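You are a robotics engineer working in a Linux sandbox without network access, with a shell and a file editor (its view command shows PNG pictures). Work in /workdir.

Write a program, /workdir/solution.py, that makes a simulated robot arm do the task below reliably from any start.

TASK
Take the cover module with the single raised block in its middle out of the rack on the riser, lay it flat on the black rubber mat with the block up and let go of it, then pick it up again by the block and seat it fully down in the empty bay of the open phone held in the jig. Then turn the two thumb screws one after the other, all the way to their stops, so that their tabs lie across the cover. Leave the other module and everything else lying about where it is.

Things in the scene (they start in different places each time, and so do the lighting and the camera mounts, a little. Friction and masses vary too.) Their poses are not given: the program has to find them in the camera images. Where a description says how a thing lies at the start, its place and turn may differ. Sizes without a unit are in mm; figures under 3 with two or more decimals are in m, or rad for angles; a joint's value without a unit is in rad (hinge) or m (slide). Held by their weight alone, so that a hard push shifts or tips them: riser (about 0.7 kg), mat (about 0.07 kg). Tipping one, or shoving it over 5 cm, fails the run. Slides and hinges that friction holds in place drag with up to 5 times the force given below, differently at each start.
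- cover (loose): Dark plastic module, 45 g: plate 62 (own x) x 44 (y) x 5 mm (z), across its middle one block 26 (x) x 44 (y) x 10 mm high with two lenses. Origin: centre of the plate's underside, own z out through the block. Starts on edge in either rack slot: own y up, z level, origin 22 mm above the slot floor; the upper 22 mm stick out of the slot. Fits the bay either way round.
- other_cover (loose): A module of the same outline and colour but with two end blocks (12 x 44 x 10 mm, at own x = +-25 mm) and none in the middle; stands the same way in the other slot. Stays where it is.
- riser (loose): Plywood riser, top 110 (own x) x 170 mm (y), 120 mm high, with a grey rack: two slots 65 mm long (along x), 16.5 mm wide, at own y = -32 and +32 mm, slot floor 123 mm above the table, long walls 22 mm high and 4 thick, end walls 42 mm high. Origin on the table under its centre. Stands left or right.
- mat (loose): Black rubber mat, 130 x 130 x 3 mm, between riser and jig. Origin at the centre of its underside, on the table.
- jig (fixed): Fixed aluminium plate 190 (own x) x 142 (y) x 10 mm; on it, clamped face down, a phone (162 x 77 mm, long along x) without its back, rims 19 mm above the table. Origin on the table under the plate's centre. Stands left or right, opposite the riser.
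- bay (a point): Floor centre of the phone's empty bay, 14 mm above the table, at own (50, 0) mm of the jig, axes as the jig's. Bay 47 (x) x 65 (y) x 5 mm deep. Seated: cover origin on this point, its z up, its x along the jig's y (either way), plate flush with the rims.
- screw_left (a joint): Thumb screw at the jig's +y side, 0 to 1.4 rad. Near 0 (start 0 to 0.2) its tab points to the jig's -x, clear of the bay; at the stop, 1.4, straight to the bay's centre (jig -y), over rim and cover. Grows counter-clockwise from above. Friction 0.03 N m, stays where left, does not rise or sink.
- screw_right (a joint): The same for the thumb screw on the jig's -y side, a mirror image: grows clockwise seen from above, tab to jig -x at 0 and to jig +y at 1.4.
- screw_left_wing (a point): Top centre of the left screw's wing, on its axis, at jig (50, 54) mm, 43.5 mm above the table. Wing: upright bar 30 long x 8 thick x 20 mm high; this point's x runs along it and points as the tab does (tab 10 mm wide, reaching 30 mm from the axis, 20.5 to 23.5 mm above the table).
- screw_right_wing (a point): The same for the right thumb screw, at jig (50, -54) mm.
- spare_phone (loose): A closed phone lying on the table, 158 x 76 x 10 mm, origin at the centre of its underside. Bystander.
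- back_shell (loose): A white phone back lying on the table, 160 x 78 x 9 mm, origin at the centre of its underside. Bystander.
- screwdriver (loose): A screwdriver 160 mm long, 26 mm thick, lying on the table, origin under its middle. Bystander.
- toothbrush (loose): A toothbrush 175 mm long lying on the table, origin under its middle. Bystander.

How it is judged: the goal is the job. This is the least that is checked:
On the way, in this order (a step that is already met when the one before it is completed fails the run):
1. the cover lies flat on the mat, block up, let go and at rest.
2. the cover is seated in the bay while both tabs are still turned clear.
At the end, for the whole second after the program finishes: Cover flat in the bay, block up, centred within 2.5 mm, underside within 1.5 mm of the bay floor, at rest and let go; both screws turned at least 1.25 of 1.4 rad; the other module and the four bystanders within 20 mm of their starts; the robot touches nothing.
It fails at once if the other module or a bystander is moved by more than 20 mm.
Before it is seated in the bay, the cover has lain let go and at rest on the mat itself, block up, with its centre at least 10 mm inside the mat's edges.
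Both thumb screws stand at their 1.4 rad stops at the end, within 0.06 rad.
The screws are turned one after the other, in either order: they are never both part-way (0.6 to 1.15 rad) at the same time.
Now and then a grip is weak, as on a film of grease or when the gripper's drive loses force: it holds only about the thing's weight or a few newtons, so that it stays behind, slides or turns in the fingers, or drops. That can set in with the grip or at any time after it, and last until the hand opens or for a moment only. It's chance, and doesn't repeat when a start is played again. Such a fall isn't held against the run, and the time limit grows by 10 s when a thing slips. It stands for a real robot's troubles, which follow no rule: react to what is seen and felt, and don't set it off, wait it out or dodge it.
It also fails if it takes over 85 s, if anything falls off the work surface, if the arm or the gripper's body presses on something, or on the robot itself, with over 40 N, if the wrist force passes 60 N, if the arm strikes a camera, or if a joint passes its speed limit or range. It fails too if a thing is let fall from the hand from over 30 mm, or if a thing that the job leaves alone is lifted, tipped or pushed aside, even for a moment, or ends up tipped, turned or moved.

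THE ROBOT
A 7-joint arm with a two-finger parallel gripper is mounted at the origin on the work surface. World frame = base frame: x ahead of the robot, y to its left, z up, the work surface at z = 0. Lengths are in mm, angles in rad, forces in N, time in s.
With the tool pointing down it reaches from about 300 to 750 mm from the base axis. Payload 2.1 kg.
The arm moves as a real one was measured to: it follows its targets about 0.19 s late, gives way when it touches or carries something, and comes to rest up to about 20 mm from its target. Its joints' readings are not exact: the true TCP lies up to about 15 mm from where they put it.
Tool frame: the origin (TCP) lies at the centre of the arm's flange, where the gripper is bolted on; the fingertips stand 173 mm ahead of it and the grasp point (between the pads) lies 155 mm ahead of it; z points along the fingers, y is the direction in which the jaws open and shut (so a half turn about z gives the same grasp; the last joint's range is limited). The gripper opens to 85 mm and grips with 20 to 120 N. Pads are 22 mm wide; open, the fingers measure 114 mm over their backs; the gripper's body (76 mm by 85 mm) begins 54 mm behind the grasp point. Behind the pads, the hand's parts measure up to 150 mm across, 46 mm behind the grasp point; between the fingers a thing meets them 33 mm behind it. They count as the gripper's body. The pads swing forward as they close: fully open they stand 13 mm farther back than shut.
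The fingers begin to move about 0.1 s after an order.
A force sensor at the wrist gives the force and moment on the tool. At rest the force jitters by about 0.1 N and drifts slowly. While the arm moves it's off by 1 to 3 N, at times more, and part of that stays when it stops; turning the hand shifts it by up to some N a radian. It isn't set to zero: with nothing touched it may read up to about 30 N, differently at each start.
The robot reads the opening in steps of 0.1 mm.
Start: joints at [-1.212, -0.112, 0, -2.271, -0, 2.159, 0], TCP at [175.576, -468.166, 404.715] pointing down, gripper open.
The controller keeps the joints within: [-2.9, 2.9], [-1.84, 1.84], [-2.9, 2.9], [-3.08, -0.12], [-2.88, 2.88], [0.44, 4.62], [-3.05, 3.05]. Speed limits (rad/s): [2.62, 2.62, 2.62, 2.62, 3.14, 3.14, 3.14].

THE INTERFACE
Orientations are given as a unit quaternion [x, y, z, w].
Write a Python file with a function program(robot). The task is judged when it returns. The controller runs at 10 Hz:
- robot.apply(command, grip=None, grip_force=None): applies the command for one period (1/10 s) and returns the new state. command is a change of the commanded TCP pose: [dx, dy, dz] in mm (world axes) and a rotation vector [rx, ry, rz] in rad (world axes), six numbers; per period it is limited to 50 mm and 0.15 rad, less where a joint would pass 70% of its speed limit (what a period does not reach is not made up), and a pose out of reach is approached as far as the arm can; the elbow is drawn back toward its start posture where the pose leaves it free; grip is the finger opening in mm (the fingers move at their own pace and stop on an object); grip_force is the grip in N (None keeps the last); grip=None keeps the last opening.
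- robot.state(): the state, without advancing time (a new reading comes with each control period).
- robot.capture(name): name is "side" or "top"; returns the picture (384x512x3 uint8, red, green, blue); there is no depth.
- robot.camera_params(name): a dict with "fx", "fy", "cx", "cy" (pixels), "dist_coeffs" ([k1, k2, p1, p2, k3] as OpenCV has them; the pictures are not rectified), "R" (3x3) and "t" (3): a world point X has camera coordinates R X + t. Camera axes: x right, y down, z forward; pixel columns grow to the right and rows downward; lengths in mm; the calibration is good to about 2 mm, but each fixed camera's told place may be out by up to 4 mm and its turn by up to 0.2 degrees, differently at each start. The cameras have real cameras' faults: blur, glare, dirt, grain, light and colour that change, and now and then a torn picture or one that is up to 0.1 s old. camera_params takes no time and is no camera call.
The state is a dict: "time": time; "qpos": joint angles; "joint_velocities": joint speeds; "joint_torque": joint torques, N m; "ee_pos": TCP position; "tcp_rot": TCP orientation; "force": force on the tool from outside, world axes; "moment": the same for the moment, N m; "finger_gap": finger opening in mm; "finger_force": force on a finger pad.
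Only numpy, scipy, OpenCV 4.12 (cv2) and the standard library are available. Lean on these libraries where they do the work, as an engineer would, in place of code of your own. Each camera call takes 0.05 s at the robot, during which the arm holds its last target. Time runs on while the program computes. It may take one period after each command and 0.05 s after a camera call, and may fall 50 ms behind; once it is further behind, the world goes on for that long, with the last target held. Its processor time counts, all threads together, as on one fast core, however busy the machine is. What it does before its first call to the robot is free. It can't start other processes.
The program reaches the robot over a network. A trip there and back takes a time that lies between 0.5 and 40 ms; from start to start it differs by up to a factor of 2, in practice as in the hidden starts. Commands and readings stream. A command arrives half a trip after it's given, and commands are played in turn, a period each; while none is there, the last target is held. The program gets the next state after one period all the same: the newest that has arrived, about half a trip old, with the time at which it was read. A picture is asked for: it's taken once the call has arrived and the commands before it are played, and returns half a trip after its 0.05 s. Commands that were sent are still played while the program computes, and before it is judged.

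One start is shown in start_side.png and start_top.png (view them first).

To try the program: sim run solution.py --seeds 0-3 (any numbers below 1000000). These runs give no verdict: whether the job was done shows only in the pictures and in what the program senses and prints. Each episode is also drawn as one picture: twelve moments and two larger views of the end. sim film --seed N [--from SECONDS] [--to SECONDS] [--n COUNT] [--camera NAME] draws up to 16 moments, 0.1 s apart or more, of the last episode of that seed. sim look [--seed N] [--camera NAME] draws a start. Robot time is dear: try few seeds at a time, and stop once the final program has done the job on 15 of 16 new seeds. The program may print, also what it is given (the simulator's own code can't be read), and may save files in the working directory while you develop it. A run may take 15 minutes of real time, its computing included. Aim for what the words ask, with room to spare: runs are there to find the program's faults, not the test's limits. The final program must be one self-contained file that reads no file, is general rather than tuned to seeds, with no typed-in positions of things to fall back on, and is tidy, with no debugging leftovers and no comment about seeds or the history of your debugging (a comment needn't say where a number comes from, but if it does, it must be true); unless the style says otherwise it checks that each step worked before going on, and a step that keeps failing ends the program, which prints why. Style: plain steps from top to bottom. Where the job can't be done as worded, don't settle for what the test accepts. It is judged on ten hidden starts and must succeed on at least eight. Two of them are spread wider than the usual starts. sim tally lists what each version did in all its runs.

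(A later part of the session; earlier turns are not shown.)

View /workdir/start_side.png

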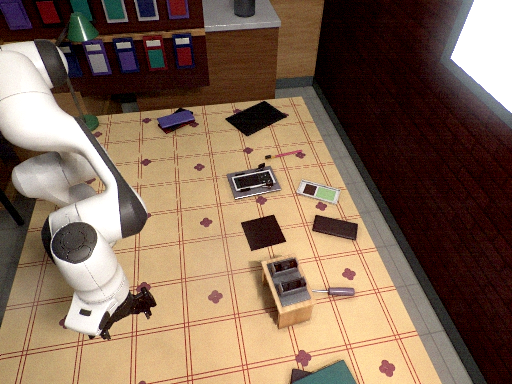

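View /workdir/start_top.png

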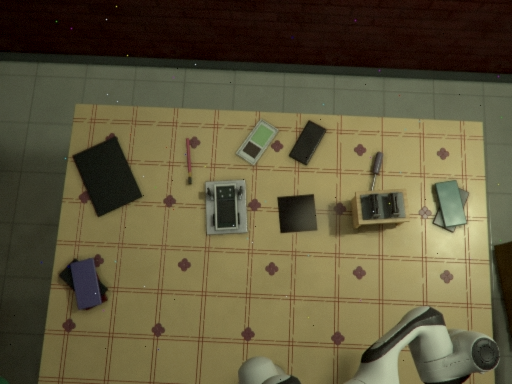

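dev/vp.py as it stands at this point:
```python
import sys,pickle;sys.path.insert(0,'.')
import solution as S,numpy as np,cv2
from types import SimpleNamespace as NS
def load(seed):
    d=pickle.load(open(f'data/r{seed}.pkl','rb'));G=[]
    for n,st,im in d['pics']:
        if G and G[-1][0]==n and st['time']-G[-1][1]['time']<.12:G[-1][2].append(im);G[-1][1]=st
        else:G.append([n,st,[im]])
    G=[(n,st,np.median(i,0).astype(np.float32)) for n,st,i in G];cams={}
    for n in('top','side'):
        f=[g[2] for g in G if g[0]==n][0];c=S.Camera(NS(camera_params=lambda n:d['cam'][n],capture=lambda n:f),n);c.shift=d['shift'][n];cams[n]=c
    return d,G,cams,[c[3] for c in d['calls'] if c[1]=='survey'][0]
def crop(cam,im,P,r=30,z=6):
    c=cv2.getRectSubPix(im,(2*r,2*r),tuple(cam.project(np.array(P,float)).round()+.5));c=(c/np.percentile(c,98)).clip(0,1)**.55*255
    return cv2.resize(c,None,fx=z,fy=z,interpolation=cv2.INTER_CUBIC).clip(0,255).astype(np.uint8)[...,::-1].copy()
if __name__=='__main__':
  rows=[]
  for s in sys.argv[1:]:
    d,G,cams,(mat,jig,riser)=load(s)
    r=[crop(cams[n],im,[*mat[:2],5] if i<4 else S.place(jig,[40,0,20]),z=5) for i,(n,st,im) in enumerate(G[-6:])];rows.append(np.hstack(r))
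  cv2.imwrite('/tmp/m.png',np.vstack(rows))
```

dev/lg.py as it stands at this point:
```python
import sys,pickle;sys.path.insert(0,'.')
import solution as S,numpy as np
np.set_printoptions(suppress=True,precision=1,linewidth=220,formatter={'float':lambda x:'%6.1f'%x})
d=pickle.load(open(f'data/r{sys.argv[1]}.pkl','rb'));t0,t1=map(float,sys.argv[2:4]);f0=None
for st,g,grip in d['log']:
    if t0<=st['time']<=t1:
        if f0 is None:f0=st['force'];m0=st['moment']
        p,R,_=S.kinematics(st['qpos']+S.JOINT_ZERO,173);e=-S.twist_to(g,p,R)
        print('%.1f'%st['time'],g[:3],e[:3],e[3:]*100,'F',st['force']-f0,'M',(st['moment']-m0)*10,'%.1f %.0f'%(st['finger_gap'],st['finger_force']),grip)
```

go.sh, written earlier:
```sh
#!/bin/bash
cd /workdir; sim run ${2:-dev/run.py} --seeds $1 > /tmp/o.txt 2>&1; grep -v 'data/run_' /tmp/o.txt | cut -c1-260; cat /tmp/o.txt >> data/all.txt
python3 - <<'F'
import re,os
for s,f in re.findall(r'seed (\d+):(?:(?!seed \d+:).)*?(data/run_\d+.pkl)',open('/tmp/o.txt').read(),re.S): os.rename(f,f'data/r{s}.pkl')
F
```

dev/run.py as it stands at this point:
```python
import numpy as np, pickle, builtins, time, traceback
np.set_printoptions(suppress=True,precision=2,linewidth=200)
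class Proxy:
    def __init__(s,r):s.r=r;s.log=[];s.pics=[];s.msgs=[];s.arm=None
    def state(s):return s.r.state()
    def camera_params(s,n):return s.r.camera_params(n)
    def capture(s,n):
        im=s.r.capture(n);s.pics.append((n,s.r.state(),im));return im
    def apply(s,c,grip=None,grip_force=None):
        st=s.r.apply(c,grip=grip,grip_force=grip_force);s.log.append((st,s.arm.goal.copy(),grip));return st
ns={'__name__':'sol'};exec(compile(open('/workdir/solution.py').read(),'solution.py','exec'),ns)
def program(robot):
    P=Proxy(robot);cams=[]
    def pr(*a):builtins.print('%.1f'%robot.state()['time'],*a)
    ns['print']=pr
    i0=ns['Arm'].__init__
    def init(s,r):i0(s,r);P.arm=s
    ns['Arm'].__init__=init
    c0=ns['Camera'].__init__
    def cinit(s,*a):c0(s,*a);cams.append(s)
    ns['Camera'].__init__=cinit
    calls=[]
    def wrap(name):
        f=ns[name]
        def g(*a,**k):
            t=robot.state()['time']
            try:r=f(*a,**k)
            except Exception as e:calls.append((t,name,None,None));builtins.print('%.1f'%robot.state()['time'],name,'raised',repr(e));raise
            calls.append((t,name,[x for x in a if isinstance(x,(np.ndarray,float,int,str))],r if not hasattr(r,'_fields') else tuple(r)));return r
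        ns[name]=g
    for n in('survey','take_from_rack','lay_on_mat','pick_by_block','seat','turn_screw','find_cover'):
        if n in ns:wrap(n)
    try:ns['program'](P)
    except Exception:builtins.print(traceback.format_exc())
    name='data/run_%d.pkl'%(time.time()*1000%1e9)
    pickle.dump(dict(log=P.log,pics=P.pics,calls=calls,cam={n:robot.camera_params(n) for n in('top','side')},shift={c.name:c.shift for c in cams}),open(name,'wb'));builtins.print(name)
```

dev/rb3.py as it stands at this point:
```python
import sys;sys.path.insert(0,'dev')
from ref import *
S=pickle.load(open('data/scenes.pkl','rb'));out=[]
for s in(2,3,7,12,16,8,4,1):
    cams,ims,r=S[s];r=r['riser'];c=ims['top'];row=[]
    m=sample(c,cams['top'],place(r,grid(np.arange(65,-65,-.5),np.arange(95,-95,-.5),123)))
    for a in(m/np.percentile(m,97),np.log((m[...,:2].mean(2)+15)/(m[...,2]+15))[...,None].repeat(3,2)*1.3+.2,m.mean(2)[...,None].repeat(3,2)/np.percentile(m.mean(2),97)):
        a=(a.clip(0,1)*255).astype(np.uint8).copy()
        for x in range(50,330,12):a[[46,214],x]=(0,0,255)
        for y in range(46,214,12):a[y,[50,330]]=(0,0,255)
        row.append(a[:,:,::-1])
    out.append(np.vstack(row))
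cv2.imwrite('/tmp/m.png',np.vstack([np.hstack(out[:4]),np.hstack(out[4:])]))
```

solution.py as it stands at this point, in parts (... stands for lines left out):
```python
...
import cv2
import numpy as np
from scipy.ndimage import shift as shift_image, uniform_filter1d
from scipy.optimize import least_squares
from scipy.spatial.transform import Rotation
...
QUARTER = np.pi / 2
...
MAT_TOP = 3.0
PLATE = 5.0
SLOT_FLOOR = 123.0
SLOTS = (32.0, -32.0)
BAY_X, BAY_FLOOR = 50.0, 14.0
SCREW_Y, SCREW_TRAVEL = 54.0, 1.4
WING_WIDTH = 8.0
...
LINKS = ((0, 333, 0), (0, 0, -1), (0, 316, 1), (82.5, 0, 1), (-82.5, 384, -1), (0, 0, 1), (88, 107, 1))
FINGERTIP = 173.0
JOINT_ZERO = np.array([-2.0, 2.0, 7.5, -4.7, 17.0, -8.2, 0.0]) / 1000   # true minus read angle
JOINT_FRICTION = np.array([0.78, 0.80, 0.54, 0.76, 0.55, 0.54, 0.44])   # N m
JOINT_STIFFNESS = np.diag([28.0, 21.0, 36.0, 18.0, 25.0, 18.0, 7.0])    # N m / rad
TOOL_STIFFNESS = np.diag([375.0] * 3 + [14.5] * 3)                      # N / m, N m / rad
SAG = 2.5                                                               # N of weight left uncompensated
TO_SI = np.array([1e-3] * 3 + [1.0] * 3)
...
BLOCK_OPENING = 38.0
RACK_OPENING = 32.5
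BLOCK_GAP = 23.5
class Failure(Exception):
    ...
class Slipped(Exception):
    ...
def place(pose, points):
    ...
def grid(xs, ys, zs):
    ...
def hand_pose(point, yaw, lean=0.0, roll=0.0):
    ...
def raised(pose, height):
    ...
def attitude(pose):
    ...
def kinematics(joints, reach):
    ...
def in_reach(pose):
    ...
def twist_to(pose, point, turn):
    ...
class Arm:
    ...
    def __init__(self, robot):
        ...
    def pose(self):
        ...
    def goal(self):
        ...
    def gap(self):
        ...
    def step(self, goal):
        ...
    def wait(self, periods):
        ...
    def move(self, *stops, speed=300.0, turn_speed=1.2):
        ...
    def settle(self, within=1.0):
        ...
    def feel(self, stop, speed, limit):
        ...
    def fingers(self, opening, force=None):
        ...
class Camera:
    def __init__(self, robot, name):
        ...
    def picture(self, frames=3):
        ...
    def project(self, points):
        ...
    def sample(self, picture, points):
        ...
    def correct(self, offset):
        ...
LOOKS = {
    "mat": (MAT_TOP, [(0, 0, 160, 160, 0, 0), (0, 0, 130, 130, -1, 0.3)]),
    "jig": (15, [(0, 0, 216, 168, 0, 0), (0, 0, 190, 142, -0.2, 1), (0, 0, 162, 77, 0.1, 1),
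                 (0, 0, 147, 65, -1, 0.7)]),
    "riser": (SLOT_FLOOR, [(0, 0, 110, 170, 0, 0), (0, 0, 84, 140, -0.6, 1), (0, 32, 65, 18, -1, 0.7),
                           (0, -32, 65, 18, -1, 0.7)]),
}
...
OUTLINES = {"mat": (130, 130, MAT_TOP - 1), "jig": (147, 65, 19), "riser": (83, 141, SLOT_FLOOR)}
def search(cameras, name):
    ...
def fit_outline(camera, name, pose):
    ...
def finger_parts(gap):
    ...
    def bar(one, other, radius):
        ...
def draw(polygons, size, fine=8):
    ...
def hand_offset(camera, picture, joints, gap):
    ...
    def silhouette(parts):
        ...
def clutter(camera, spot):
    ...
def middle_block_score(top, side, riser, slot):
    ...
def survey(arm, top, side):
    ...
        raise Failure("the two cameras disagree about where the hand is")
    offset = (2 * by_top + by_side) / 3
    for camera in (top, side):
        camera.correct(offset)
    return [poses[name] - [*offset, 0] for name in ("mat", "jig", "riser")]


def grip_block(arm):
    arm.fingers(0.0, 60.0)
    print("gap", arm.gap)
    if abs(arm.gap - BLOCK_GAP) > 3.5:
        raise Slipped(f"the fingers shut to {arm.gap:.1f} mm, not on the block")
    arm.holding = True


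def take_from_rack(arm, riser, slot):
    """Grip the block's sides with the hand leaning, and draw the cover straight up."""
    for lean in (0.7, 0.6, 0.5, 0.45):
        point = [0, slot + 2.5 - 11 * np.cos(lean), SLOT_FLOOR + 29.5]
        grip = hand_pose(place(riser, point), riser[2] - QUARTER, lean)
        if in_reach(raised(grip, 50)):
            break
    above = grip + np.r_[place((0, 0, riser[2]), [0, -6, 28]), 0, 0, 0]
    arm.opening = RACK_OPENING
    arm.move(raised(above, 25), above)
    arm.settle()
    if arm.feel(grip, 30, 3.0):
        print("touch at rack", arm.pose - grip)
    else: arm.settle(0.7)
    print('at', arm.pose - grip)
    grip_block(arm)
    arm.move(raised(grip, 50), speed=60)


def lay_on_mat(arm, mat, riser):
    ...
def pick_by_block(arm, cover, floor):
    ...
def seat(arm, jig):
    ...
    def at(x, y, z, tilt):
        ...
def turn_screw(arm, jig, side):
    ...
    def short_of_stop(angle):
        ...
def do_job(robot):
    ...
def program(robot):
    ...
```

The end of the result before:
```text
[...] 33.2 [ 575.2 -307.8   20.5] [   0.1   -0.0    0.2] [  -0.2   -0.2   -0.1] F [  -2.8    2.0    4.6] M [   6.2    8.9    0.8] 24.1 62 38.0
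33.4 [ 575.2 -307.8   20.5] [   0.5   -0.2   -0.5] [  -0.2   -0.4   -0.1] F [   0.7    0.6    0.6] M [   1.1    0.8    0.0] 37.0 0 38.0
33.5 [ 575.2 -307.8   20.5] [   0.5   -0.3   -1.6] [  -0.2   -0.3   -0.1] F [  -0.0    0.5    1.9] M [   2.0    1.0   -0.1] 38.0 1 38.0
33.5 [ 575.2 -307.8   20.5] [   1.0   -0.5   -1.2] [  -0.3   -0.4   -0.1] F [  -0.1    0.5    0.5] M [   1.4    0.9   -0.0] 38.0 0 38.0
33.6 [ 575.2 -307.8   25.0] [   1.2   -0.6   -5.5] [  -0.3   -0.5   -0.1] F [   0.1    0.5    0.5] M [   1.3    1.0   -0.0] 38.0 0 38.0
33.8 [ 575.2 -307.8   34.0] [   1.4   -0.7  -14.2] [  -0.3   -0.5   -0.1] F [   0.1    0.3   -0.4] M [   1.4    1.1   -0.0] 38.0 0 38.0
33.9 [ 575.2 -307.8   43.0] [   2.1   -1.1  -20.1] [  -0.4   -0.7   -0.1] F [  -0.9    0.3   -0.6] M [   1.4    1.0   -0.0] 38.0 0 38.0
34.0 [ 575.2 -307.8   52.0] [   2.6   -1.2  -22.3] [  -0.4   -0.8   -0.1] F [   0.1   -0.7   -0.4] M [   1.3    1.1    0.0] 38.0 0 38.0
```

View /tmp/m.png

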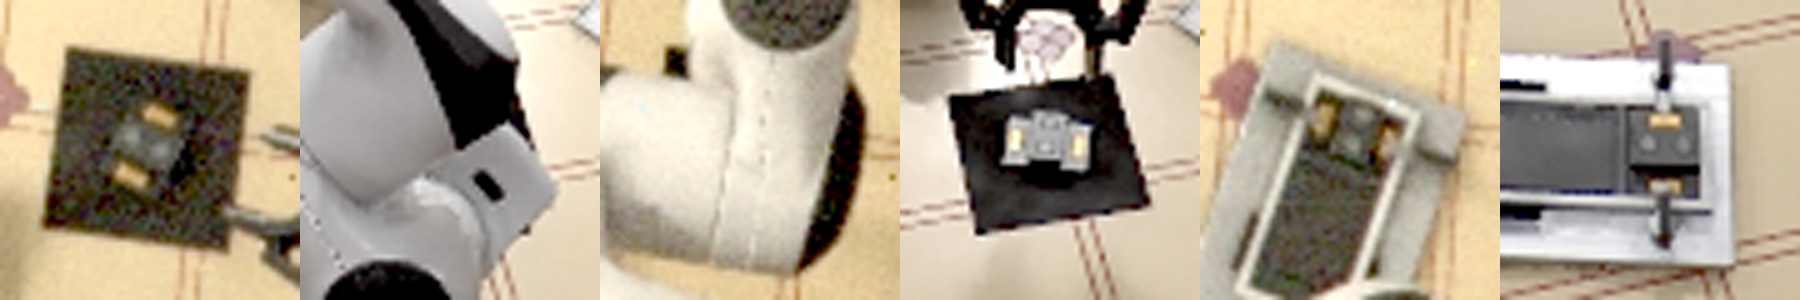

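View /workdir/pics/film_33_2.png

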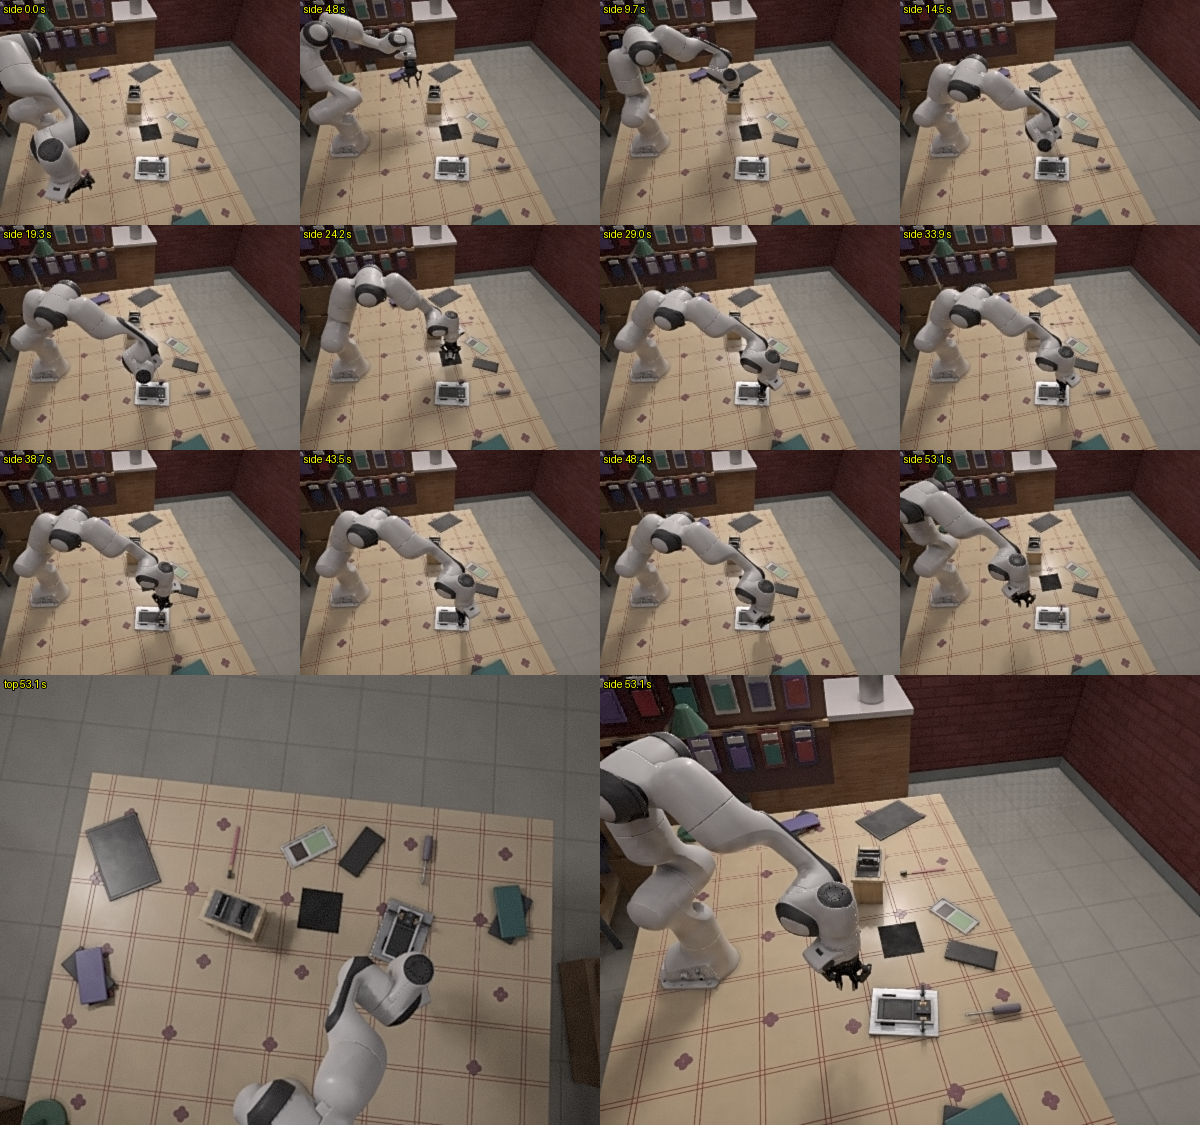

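```bash
cd /workdir; cp solution.py dev/v1.py; cat > dev/poses.py <<'E'
import numpy as np,pickle,time
np.set_printoptions(suppress=True,precision=2,linewidth=200)
exec(open('/workdir/dev/v1.py').read())
def program(robot):
    top, side = Camera(robot, "top"), Camera(robot, "side")
    arm = Arm(robot)
    mat, jig, riser = survey(arm, top, side)
    slot=SLOTS[np.argmax([middle_block_score(top, side, riser, s) for s in SLOTS])]
    out=[];sg=np.sign(riser[1]-mat[1]);rng=np.random.default_rng(int(mat[0]*10))
    def look(tag,c):
        arm.move(raised(arm.goal,50),hand_pose([300,mat[1]*.5,170],arm.goal[3]),speed=450);arm.wait(2)
        out.append((tag,np.array(c),top.picture(),side.picture(),arm.state));print(round(robot.state()['time'],1),tag,np.array(c))
        pickle.dump(dict(out=out,first=(top.first,side.first),cam={n:robot.camera_params(n) for n in('top','side')},shift=(top.shift,side.shift),scene=(mat,jig,riser),slot=slot),open(name,'wb'))
    name='data/run_%d.pkl'%(time.time()*1000%1e9)
    def put(p,opening):
        arm.move(raised(p,45),raised(p,10));arm.settle(2);t=arm.feel(raised(p,-12),25,3);print('put',t,arm.pose-p);arm.move(raised(arm.goal,4));arm.fingers(opening)
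    def get(p,opening):
        arm.opening=opening;arm.move(raised(p,60),raised(p,25));arm.settle(2);t=arm.feel(p,50,4);arm.fingers(0.,40.);print('get',t,arm.gap);arm.move(raised(p,35))
    try:
        for k in range(2):
            try:take_from_rack(arm,riser,slot);break
            except Slipped:arm.fingers(32.5);arm.move(raised(arm.goal,30))
        A=np.array([mat[0]-125,mat[1]-sg*30]);y=-QUARTER
        if sg<0:y=QUARTER
        arm.move(raised(arm.goal,20),hand_pose([*A,200],y/3,0));put(hand_pose([*A,29.5],y,.7),40.)
        c=place([*A,y],[-3.4-2.5,0,0])[:2];look('edge table',[*c,y,QUARTER,0])
        get(hand_pose(place([*c,y],[-5,0,20]),y),80.);y2=y*rng.uniform(.3,1);c=mat[:2]+rng.uniform(-20,20,2)
        put(hand_pose(place([*c,y2],[-5,0,23]),y2),80.);look('edge mat',[*c,y2,QUARTER,3])
        get(hand_pose(place([*c,y2],[-5,0,23]),y2),80.);put(hand_pose([*mat[:2],3+23.6],y,.6),80.);arm.wait(2)
        c=place([*mat[:2],y],[20.7,0,0])[:2];look('down mat',[*c,y,np.pi,3])
        get(hand_pose([*c,8],y),80.);y2=y*rng.uniform(-.3,.8);put(hand_pose([*A,5],y2),80.);look('down table',[*A,y2,np.pi,0])
        get(hand_pose([*A,7],y2,.4),80.);y=-y;put(hand_pose([*mat[:2],26],y,-1.),80.);arm.wait(2);look('edge mat?',[*mat[:2],y,QUARTER,3])
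    except Slipped as e:print(e)
    print(name)
E
dev/go.sh 20-21 dev/poses.py; mv data/r20.pkl data/p20.pkl; mv data/r21.pkl data/p21.pkl
cat > dev/pv.py <<'E'
import sys;sys.path.insert(0,'dev')
from vp import *
def pload(s):
    d=pickle.load(open(f'data/p{s}.pkl','rb'));cams=[]
    for n,f,sh in zip(('top','side'),d['first'],d['shift']):
        c=S.Camera(NS(camera_params=lambda n:d['cam'][n],capture=lambda n:f),n);c.shift=sh;cams.append(c)
    return d,cams
if __name__=='__main__':
  rows=[]
  for s in sys.argv[1:]:
    d,cams=pload(s)
    for k in(0,1):
        r=[crop(cams[k],o[2+k],[*o[1][:2],10],28,6) for o in d['out']];r+=[r[0]*0]*(5-len(r));rows.append(np.hstack(r))
  cv2.imwrite('/tmp/m.png',np.vstack(rows))
E
python3 dev/pv.py 20 21
```

View /tmp/m.png

```text
seed 20: ran (77.33 s, 1.33 s of it while the program computed)
  peaks (forces smoothed over 0.04 s; joint_speed as a share of its limit): {'wrist_N': 15.51, 'joint_speed': 0.7}
  printed:
    between [[-0.02, -0.04, -0.0], [-0.3, -1.78, -0.0]]
    hand [-0.49 -3.05] 0.21860217 [-0.01 -1.06] 0.1834523
    at [ -5.14 -14.25   0.66  -0.01  -0.    -0.  ]
    gap 0.0
    at [ -5.54 -11.88   2.92   0.     0.     0.  ]
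    gap 0.0
    put False [ -7.61 -17.02  -9.49   0.     0.02   0.  ]
    27.5 edge table [433.34 -68.75   1.57   1.57   0.  ]
    get False 0.0
    put False [ -7.24 -16.74 -11.02   0.01   0.01  -0.  ]
    38.9 edge mat [557.76 -89.66   0.91   1.57   3.  ]
    get False 0.0
    put False [ -7.63 -17.08  -9.11   0.     0.     0.  ]
    51.1 down mat [558.34 -72.15   1.57   3.14   3.  ]
    get False 0.0
    put True [ -5.85 -16.24  -4.62  -0.     0.    -0.  ]
    62.6 down table [433.34 -62.85   0.69   3.14   0.  ]
    get False 0.0
    put False [ -3.07 -14.79 -15.28   0.08   0.04  -0.06]
    76.0 edge mat? [558.34 -92.85  -1.57   1.57   3.  ]
seed 21: ran (56.74 s, 0.77 s of it while the program computed)
  peaks (forces smoothed over 0.04 s; joint_speed as a share of its limit): {'wrist_N': 10.0, 'joint_speed': 0.69}
  printed:
    between [[-9.51, -8.19, -0.0], [-9.62, -6.7, -0.0]]
    hand [7.45 5.1 ] 0.19566122 [4.92 6.12] 0.1417584
    at [-0.08 -0.22  0.01  0.   -0.    0.  ]
    gap 23.375
    put True [ 1.21  0.27 -0.66 -0.    0.    0.  ]
    18.2 edge table [457.86 -17.01  -1.57   1.57   0.  ]
    get False 60.5
    put True [ 0.97 -0.27 -2.27  0.   -0.    0.  ]
    26.9 edge mat [602.78  26.94  -1.52   1.57   3.  ]
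    get False 60.5
    put True [-0.49 -0.28 -1.97  0.   -0.   -0.  ]
    35.9 down mat [582.86 -13.61  -1.57   3.14   3.  ]
    get False 60.375
    put True [ 0.7  -0.07  0.46  0.   -0.   -0.  ]
    45.6 down table [457.86 -22.91   0.47   3.14   0.  ]
    get False 60.125
    put True [-0.35  0.6   2.92 -0.02  0.    0.02]
    55.4 edge mat? [582.86   7.09   1.57   1.57   3.  ]
seed 20 drawn, picture: /workdir/pics/film_35_20.png
seed 21 drawn, picture: /workdir/pics/film_35_21.png
2 run
```

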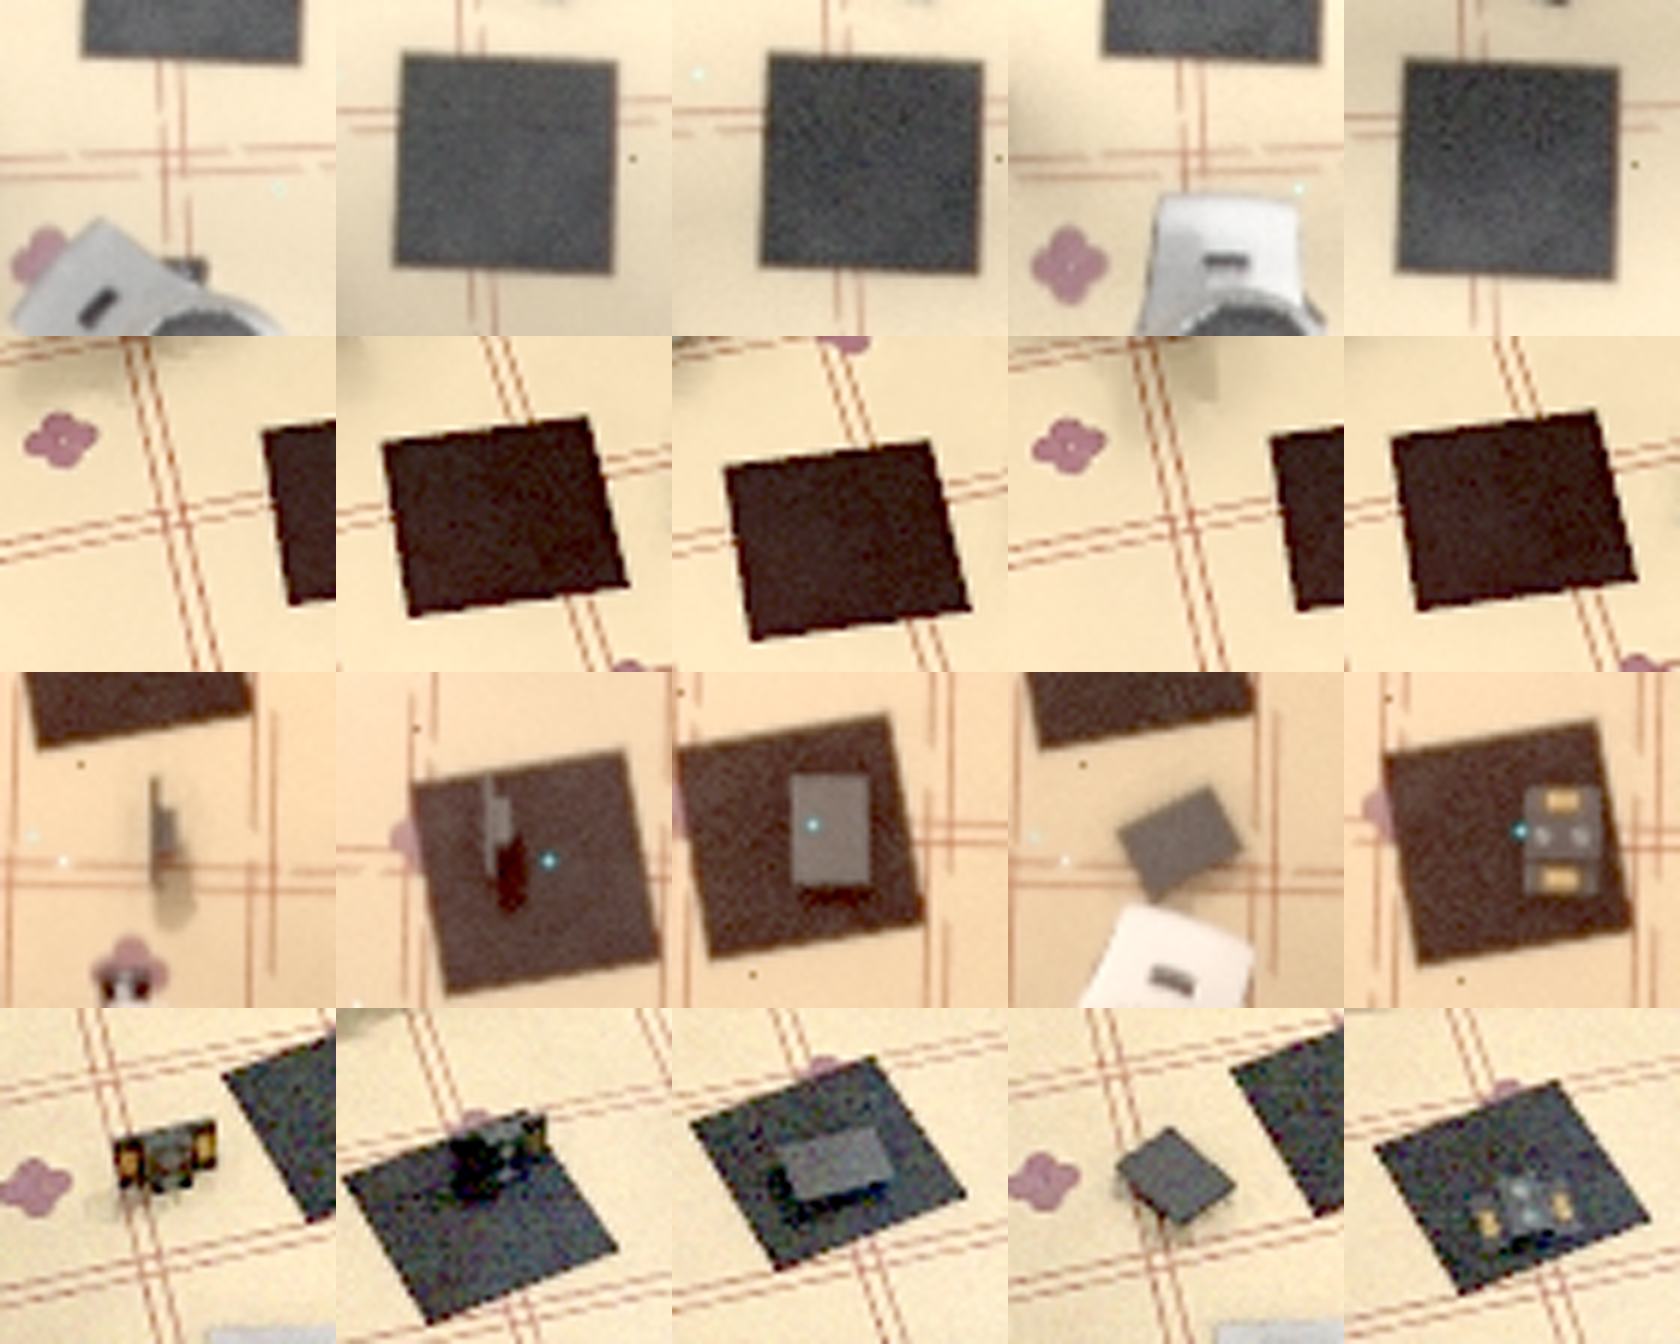

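```bash
cd /workdir; python3 - <<'E'
import pickle,numpy as np,sys
sys.path[:0]=['dev','.']
d=pickle.load(open('data/p20.pkl','rb'));print(d['scene'],d['slot'])
E
sed -e 's/for k in range(2):/for k in range(1):/' -e 's/^        A=np.array.*/        print(name);return/' dev/poses.py > /dev/null
cat > dev/stop.py <<'E'
src=open('/workdir/dev/run.py').read();exec(src)
def _stop(*a):raise ns['Failure']('dev stop')
ns['grip_block']=_stop
E
dev/go.sh 20 dev/stop.py; python3 dev/lg.py 20 4.5 10 | cut -c1-90; python3 - <<'E'
import pickle,numpy as np
np.set_printoptions(suppress=True,precision=2)
for st,g,_ in pickle.load(open('/workdir/data/r20.pkl','rb'))['log'][::3]:print(round(st['time'],1),st['qpos'],st['joint_velocities'])
E
```

```text
(array([ 5.58338142e+02, -9.28468188e+01, -7.45741353e-02]), array([5.24501612e+02, 1.64650941e+02, 2.93291374e-01]), array([ 5.0953106e+02, -3.8482308e+02,  1.6078288e-02])) -32.0
seed 20: ran (11.74 s, 0.71 s of it while the program computed)
  peaks (forces smoothed over 0.04 s; joint_speed as a share of its limit): {'wrist_N': 15.44, 'joint_speed': 0.67}
  printed:
    1.1 between [[-0.02, -0.05, -0.0], [-0.29, -1.8, -0.0]]
    4.7 hand [-0.51 -3.13] 0.21586971 [-0.18 -1.1 ] 0.18125235
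    4.7 [558.46 -92.79  -0.07] [524.62 164.71   0.29] [ 509.65 -384.77    0.02] [np.float32(-0.5801188), np.float32(0.7093272)]
    10.4 at [ -5.45 -14.46   0.6   -0.    -0.    -0.  ]
    10.4 take_from_rack raised Failure('dev stop')
    10.4 Stopped: dev stop.
seed 20 drawn, picture: /workdir/pics/film_36_20.png
1 run
4.8 [ 510.0   -5.7  239.5] [ -11.8  -11.7    1.1] [  -0.6    1.1   -0.6] F [   0.0    0.0 
4.9 [ 510.0  -17.2  238.6] [ -10.1   -0.2    1.8] [  -2.8    0.9   -0.3] F [  -0.8    1.7 
5.0 [ 510.0  -34.4  237.2] [  -6.1    9.8    4.4] [  -6.1    0.1    0.2] F [   0.5    1.2 
5.1 [ 510.1  -57.3  235.4] [  -5.7   17.0    8.8] [ -10.6   -0.5    0.2] F [   1.8    1.4 
5.2 [ 510.1  -86.0  233.1] [  -6.9   26.3   14.1] [ -15.2   -0.8    0.1] F [  -0.1    1.9 
5.3 [ 510.1 -114.6  230.8] [  -7.8   31.2   18.9] [ -17.8   -0.7    0.1] F [   0.0   -0.7 
5.4 [ 510.1 -143.3  228.5] [  -8.2   30.3   22.7] [ -19.0   -0.4   -0.0] F [   0.1    0.9 
5.5 [ 510.2 -172.0  226.2] [ -10.1   27.0   22.0] [ -18.6   -0.1   -0.2] F [  -1.3    0.1 
5.6 [ 510.2 -200.6  223.9] [ -13.2   25.3   19.8] [ -17.5    0.4   -0.4] F [  -0.3   -1.1 
5.7 [ 510.2 -229.3  221.6] [ -12.8   25.8   19.3] [ -16.7   -0.3   -0.1] F [  -1.8    0.2 
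5.8 [ 510.2 -257.9  219.3] [ -13.1   26.6   18.8] [ -16.8   -1.0    0.0] F [   0.5    0.1 
5.9 [ 510.3 -286.6  217.0] [ -16.6   29.4   18.2] [ -16.9   -0.2   -0.1] F [  -1.5   -1.2 
6.0 [ 510.3 -315.3  214.7] [ -18.7   33.6   18.9] [ -17.2    0.4    0.1] F [  -1.2   -0.4 
6.1 [ 510.3 -343.9  212.4] [ -19.3   36.8   20.6] [ -17.4    0.6    0.4] F [   0.2    0.6 
6.2 [ 510.3 -372.6  210.1] [ -19.8   38.6   22.4] [ -17.5    0.5    0.7] F [   0.7    0.4 
6.3 [ 510.3 -395.5  203.3] [ -22.7   36.2   26.2] [ -15.5    1.2    1.3] F [  -0.1   -1.2 
6.4 [ 510.4 -412.7  196.9] [ -28.6   35.2   20.8] [ -11.2    3.0    2.6] F [  -0.9   -2.5 
6.5 [ 510.4 -424.2  191.0] [ -33.2   35.0    6.9] [  -5.2    4.9    4.0] F [  -0.0   -3.0 
6.6 [ 510.4 -429.9  185.5] [ -33.8   31.8   -9.3] [   0.6    6.2    4.9] F [  -1.0   -0.4 
6.7 [ 510.4 -429.9  180.5] [ -29.0   24.0   -7.0] [   6.2    5.4    4.8] F [  -4.0    7.0 
6.8 [ 510.4 -429.9  180.5] [ -17.8   -0.6   -1.3] [   2.8    2.1    1.6] F [   0.6   -3.7 
6.9 [ 510.4 -429.9  180.5] [ -15.2  -11.4    4.3] [   0.9    0.9   -0.2] F [  -1.5   -2.8 
7.0 [ 510.4 -429.9  180.5] [ -13.1  -13.1    5.9] [   0.5    0.6   -0.7] F [  -0.2   -1.5 
7.1 [ 510.4 -429.9  180.5] [ -11.7  -11.8    4.6] [   0.5    0.9   -0.8] F [   0.2   -1.3 
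7.2 [ 510.4 -429.9  180.5] [ -11.6  -11.1    2.7] [   0.5    0.8    0.2] F [   0.6   -0.7 
7.3 [ 510.4 -429.9  180.5] [ -11.9  -11.8    1.6] [   0.6    0.3    1.0] F [  -0.4   -0.8 
7.4 [ 510.4 -429.9  180.5] [ -11.8  -12.5    1.2] [   0.8    0.2    0.3] F [   0.2   -1.4 
7.5 [ 510.4 -429.9  180.5] [ -11.7  -12.7    0.8] [   0.9    0.4   -0.2] F [  -0.2   -1.4 
7.6 [ 510.4 -429.9  180.5] [ -11.2  -12.3    0.7] [   0.8    0.6   -0.5] F [   0.1   -1.4 
7.7 [ 510.4 -429.9  180.5] [ -10.5  -11.7    0.8] [   0.7    0.8   -0.6] F [  -0.0   -1.1 
7.8 [ 510.4 -429.9  180.5] [ -10.2  -11.7    1.0] [   0.6    0.5   -0.1] F [   0.2   -0.6 
7.9 [ 510.4 -429.9  180.5] [ -10.4  -12.2    1.0] [   0.6    0.1    0.5] F [  -0.3   -1.2 
8.0 [ 510.4 -429.3  177.7] [ -10.4  -13.1    3.7] [   0.6    0.2    0.0] F [  -0.2   -1.0 
8.1 [ 510.4 -428.7  174.9] [  -9.6  -14.0    5.8] [   0.5    0.2   -0.4] F [   0.3   -1.1 
8.2 [ 510.4 -428.1  172.1] [  -8.6  -14.9    7.4] [   0.2    0.1   -0.3] F [  -0.1   -1.3 
8.3 [ 510.3 -427.5  169.3] [  -7.9  -15.5    8.7] [  -0.0   -0.2    0.3] F [  -0.6   -1.0 
8.4 [ 510.3 -426.9  166.5] [  -7.4  -15.7    9.1] [   0.1   -0.2    0.0] F [  -0.2   -1.2 
8.5 [ 510.3 -426.3  163.7] [  -7.1  -15.8    8.9] [   0.2    0.0   -0.3] F [  -0.5   -1.7 
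8.6 [ 510.3 -425.7  160.9] [  -6.7  -16.0    8.5] [   0.1    0.1   -0.4] F [  -0.5   -0.7 
8.7 [ 510.3 -425.1  158.1] [  -6.4  -16.2    8.1] [   0.1   -0.3    0.4] F [  -0.2   -1.4 
8.8 [ 510.3 -424.5  155.3] [  -6.3  -16.4    7.6] [   0.1   -0.4    0.5] F [  -1.0   -1.3 
8.9 [ 510.3 -423.9  152.5] [  -5.9  -16.4    7.3] [   0.3   -0.3    0.1] F [  -1.0   -0.9 
9.0 [ 510.3 -423.9  152.5] [  -5.5  -15.8    4.1] [   0.2   -0.1   -0.2] F [   0.2   -1.1 
9.1 [ 510.3 -423.9  152.5] [  -5.3  -15.0    2.0] [   0.2    0.1   -0.3] F [  -0.0   -1.4 
9.2 [ 510.3 -423.9  152.5] [  -5.1  -14.7    1.5] [   0.2    0.2   -0.4] F [   0.1   -1.1 
9.3 [ 510.3 -423.9  152.5] [  -5.0  -14.7    1.8] [   0.1    0.2   -0.5] F [  -0.2   -1.2 
9.4 [ 510.3 -423.9  152.5] [  -5.1  -14.8    1.9] [   0.0    0.3   -0.7] F [  -0.1   -1.3 
9.5 [ 510.3 -423.9  152.5] [  -5.3  -14.6    1.7] [   0.1    0.3   -0.6] F [   0.1   -1.6 
9.6 [ 510.3 -423.9  152.5] [  -5.3  -14.5    1.5] [   0.1    0.2   -0.5] F [  -0.0   -1.2 
9.7 [ 510.3 -423.9  152.5] [  -5.3  -14.4    1.3] [   0.1    0.2   -0.6] F [  -0.0   -1.3 
9.8 [ 510.3 -423.9  152.5] [  -5.3  -14.3    1.2] [   0.1    0.3   -0.7] F [  -0.2   -1.4 
9.9 [ 510.3 -423.9  152.5] [  -5.3  -14.3    1.1] [   0.0    0.3   -0.6] F [  -0.0   -1.2 
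1.2 [-1.21 -0.11 -0.   -2.27 -0.    2.16 -0.  ] [-0.  0.  0. -0.  0. -0. -0.]
1.6 [-1.19 -0.15  0.03 -2.32  0.    2.2   0.08] [ 0.17 -0.31  0.26 -0.35  0.02  0.21  0.64]
1.9 [-1.11 -0.29  0.18 -2.46  0.01  2.28  0.41] [ 0.32 -0.57  0.76 -0.47  0.    0.22  1.43]
2.1 [-1.02 -0.42  0.43 -2.55 -0.02  2.32  0.88] [ 0.22 -0.26  0.91 -0.08 -0.25  0.04  1.62]
2.5 [-0.98 -0.46  0.73 -2.54 -0.15  2.32  1.36] [ 0.01  0.    1.12  0.16 -0.62 -0.    1.62]
2.8 [-1.05 -0.42  1.13 -2.41 -0.37  2.17  1.81] [-0.81  0.37  1.69  0.69 -0.73 -0.75  1.2 ]
3.0 [-1.35 -0.34  1.57 -2.24 -0.47  2.04  2.  ] [-0.54 -0.01  0.62  0.32  0.   -0.13  0.08]
3.4 [-1.39 -0.34  1.6  -2.21 -0.47  2.03  2.01] [-0.13 -0.08  0.12  0.05  0.1  -0.01 -0.  ]
3.6 [-1.4  -0.38  1.61 -2.21 -0.44  2.03  1.99] [-0.01 -0.11  0.    0.01  0.12 -0.   -0.12]
4.0 [-1.4  -0.42  1.61 -2.2  -0.4   2.03  1.96] [-0.   -0.12  0.    0.    0.11 -0.   -0.08]
4.2 [-1.4  -0.45  1.61 -2.2  -0.37  2.04  1.94] [-0.02 -0.1  -0.01  0.    0.08  0.11 -0.07]
4.9 [-1.4  -0.48  1.6  -2.2  -0.33  2.05  1.91] [-0.   -0.   -0.13 -0.02  0.14  0.23 -0.2 ]
5.2 [-1.36 -0.45  1.45 -2.26 -0.31  2.15  1.81] [ 0.23  0.32 -0.79 -0.23  0.07  0.35 -0.53]
5.5 [-1.32 -0.28  1.17 -2.28 -0.27  2.24  1.57] [ 0.06  0.75 -0.97  0.06  0.24  0.21 -0.98]
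5.8 [-1.3  -0.05  0.92 -2.18 -0.18  2.24  1.28] [ 0.05  0.76 -0.72  0.56  0.29 -0.34 -0.88]
6.1 [-1.28  0.2   0.74 -1.93 -0.11  2.05  1.05] [ 0.09  0.94 -0.53  1.13  0.19 -0.83 -0.67]
6.4 [-1.25  0.52  0.62 -1.53 -0.08  1.73  0.9 ] [ 0.15  1.22 -0.26  1.35 -0.   -1.1  -0.35]
6.7 [-1.17  0.85  0.54 -1.13 -0.05  1.47  0.83] [ 0.26  0.61 -0.2   1.3   0.06 -0.43 -0.02]
7.0 [-1.13  0.89  0.48 -0.99 -0.03  1.47  0.83] [ 0.13  0.   -0.17  0.06  0.12 -0.    0.  ]
7.3 [-1.1   0.89  0.44 -0.98 -0.01  1.47  0.8 ] [ 0.06 -0.   -0.13  0.02  0.11  0.01 -0.06]
7.6 [-1.08  0.88  0.39 -0.98  0.03  1.47  0.8 ] [ 0.08 -0.02 -0.13  0.    0.08  0.    0.  ]
7.9 [-1.06  0.88  0.36 -0.98  0.05  1.47  0.78] [ 0.05 -0.02 -0.1   0.    0.07  0.   -0.04]
8.2 [-1.04  0.88  0.33 -0.98  0.07  1.48  0.78] [ 0.05  0.   -0.07 -0.    0.03  0.04 -0.1 ]
8.5 [-1.03  0.88  0.31 -0.99  0.09  1.49  0.77] [ 0.05 -0.   -0.09 -0.06  0.06  0.06 -0.  ]
8.8 [-1.02  0.88  0.29 -1.01  0.1   1.51  0.75] [ 0.03  0.   -0.07 -0.07  0.06  0.07  0.  ]
9.1 [-1.    0.88  0.26 -1.03  0.12  1.53  0.75] [ 0.04 -0.   -0.05 -0.02  0.03  0.02  0.  ]
9.4 [-1.    0.87  0.25 -1.04  0.12  1.53  0.75] [ 0.01 -0.02 -0.03 -0.03  0.02  0.01  0.  ]
9.7 [-0.99  0.87  0.24 -1.04  0.13  1.54  0.74] [ 0.02 -0.   -0.05 -0.01  0.03  0.    0.  ]
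10.0 [-0.98  0.87  0.23 -1.04  0.14  1.54  0.73] [ 0.01 -0.01 -0.02 -0.01  0.02  0.01 -0.08]
10.3 [-0.98  0.87  0.22 -1.04  0.15  1.54  0.73] [ 0.03 -0.   -0.04 -0.    0.02  0.    0.  ]
```

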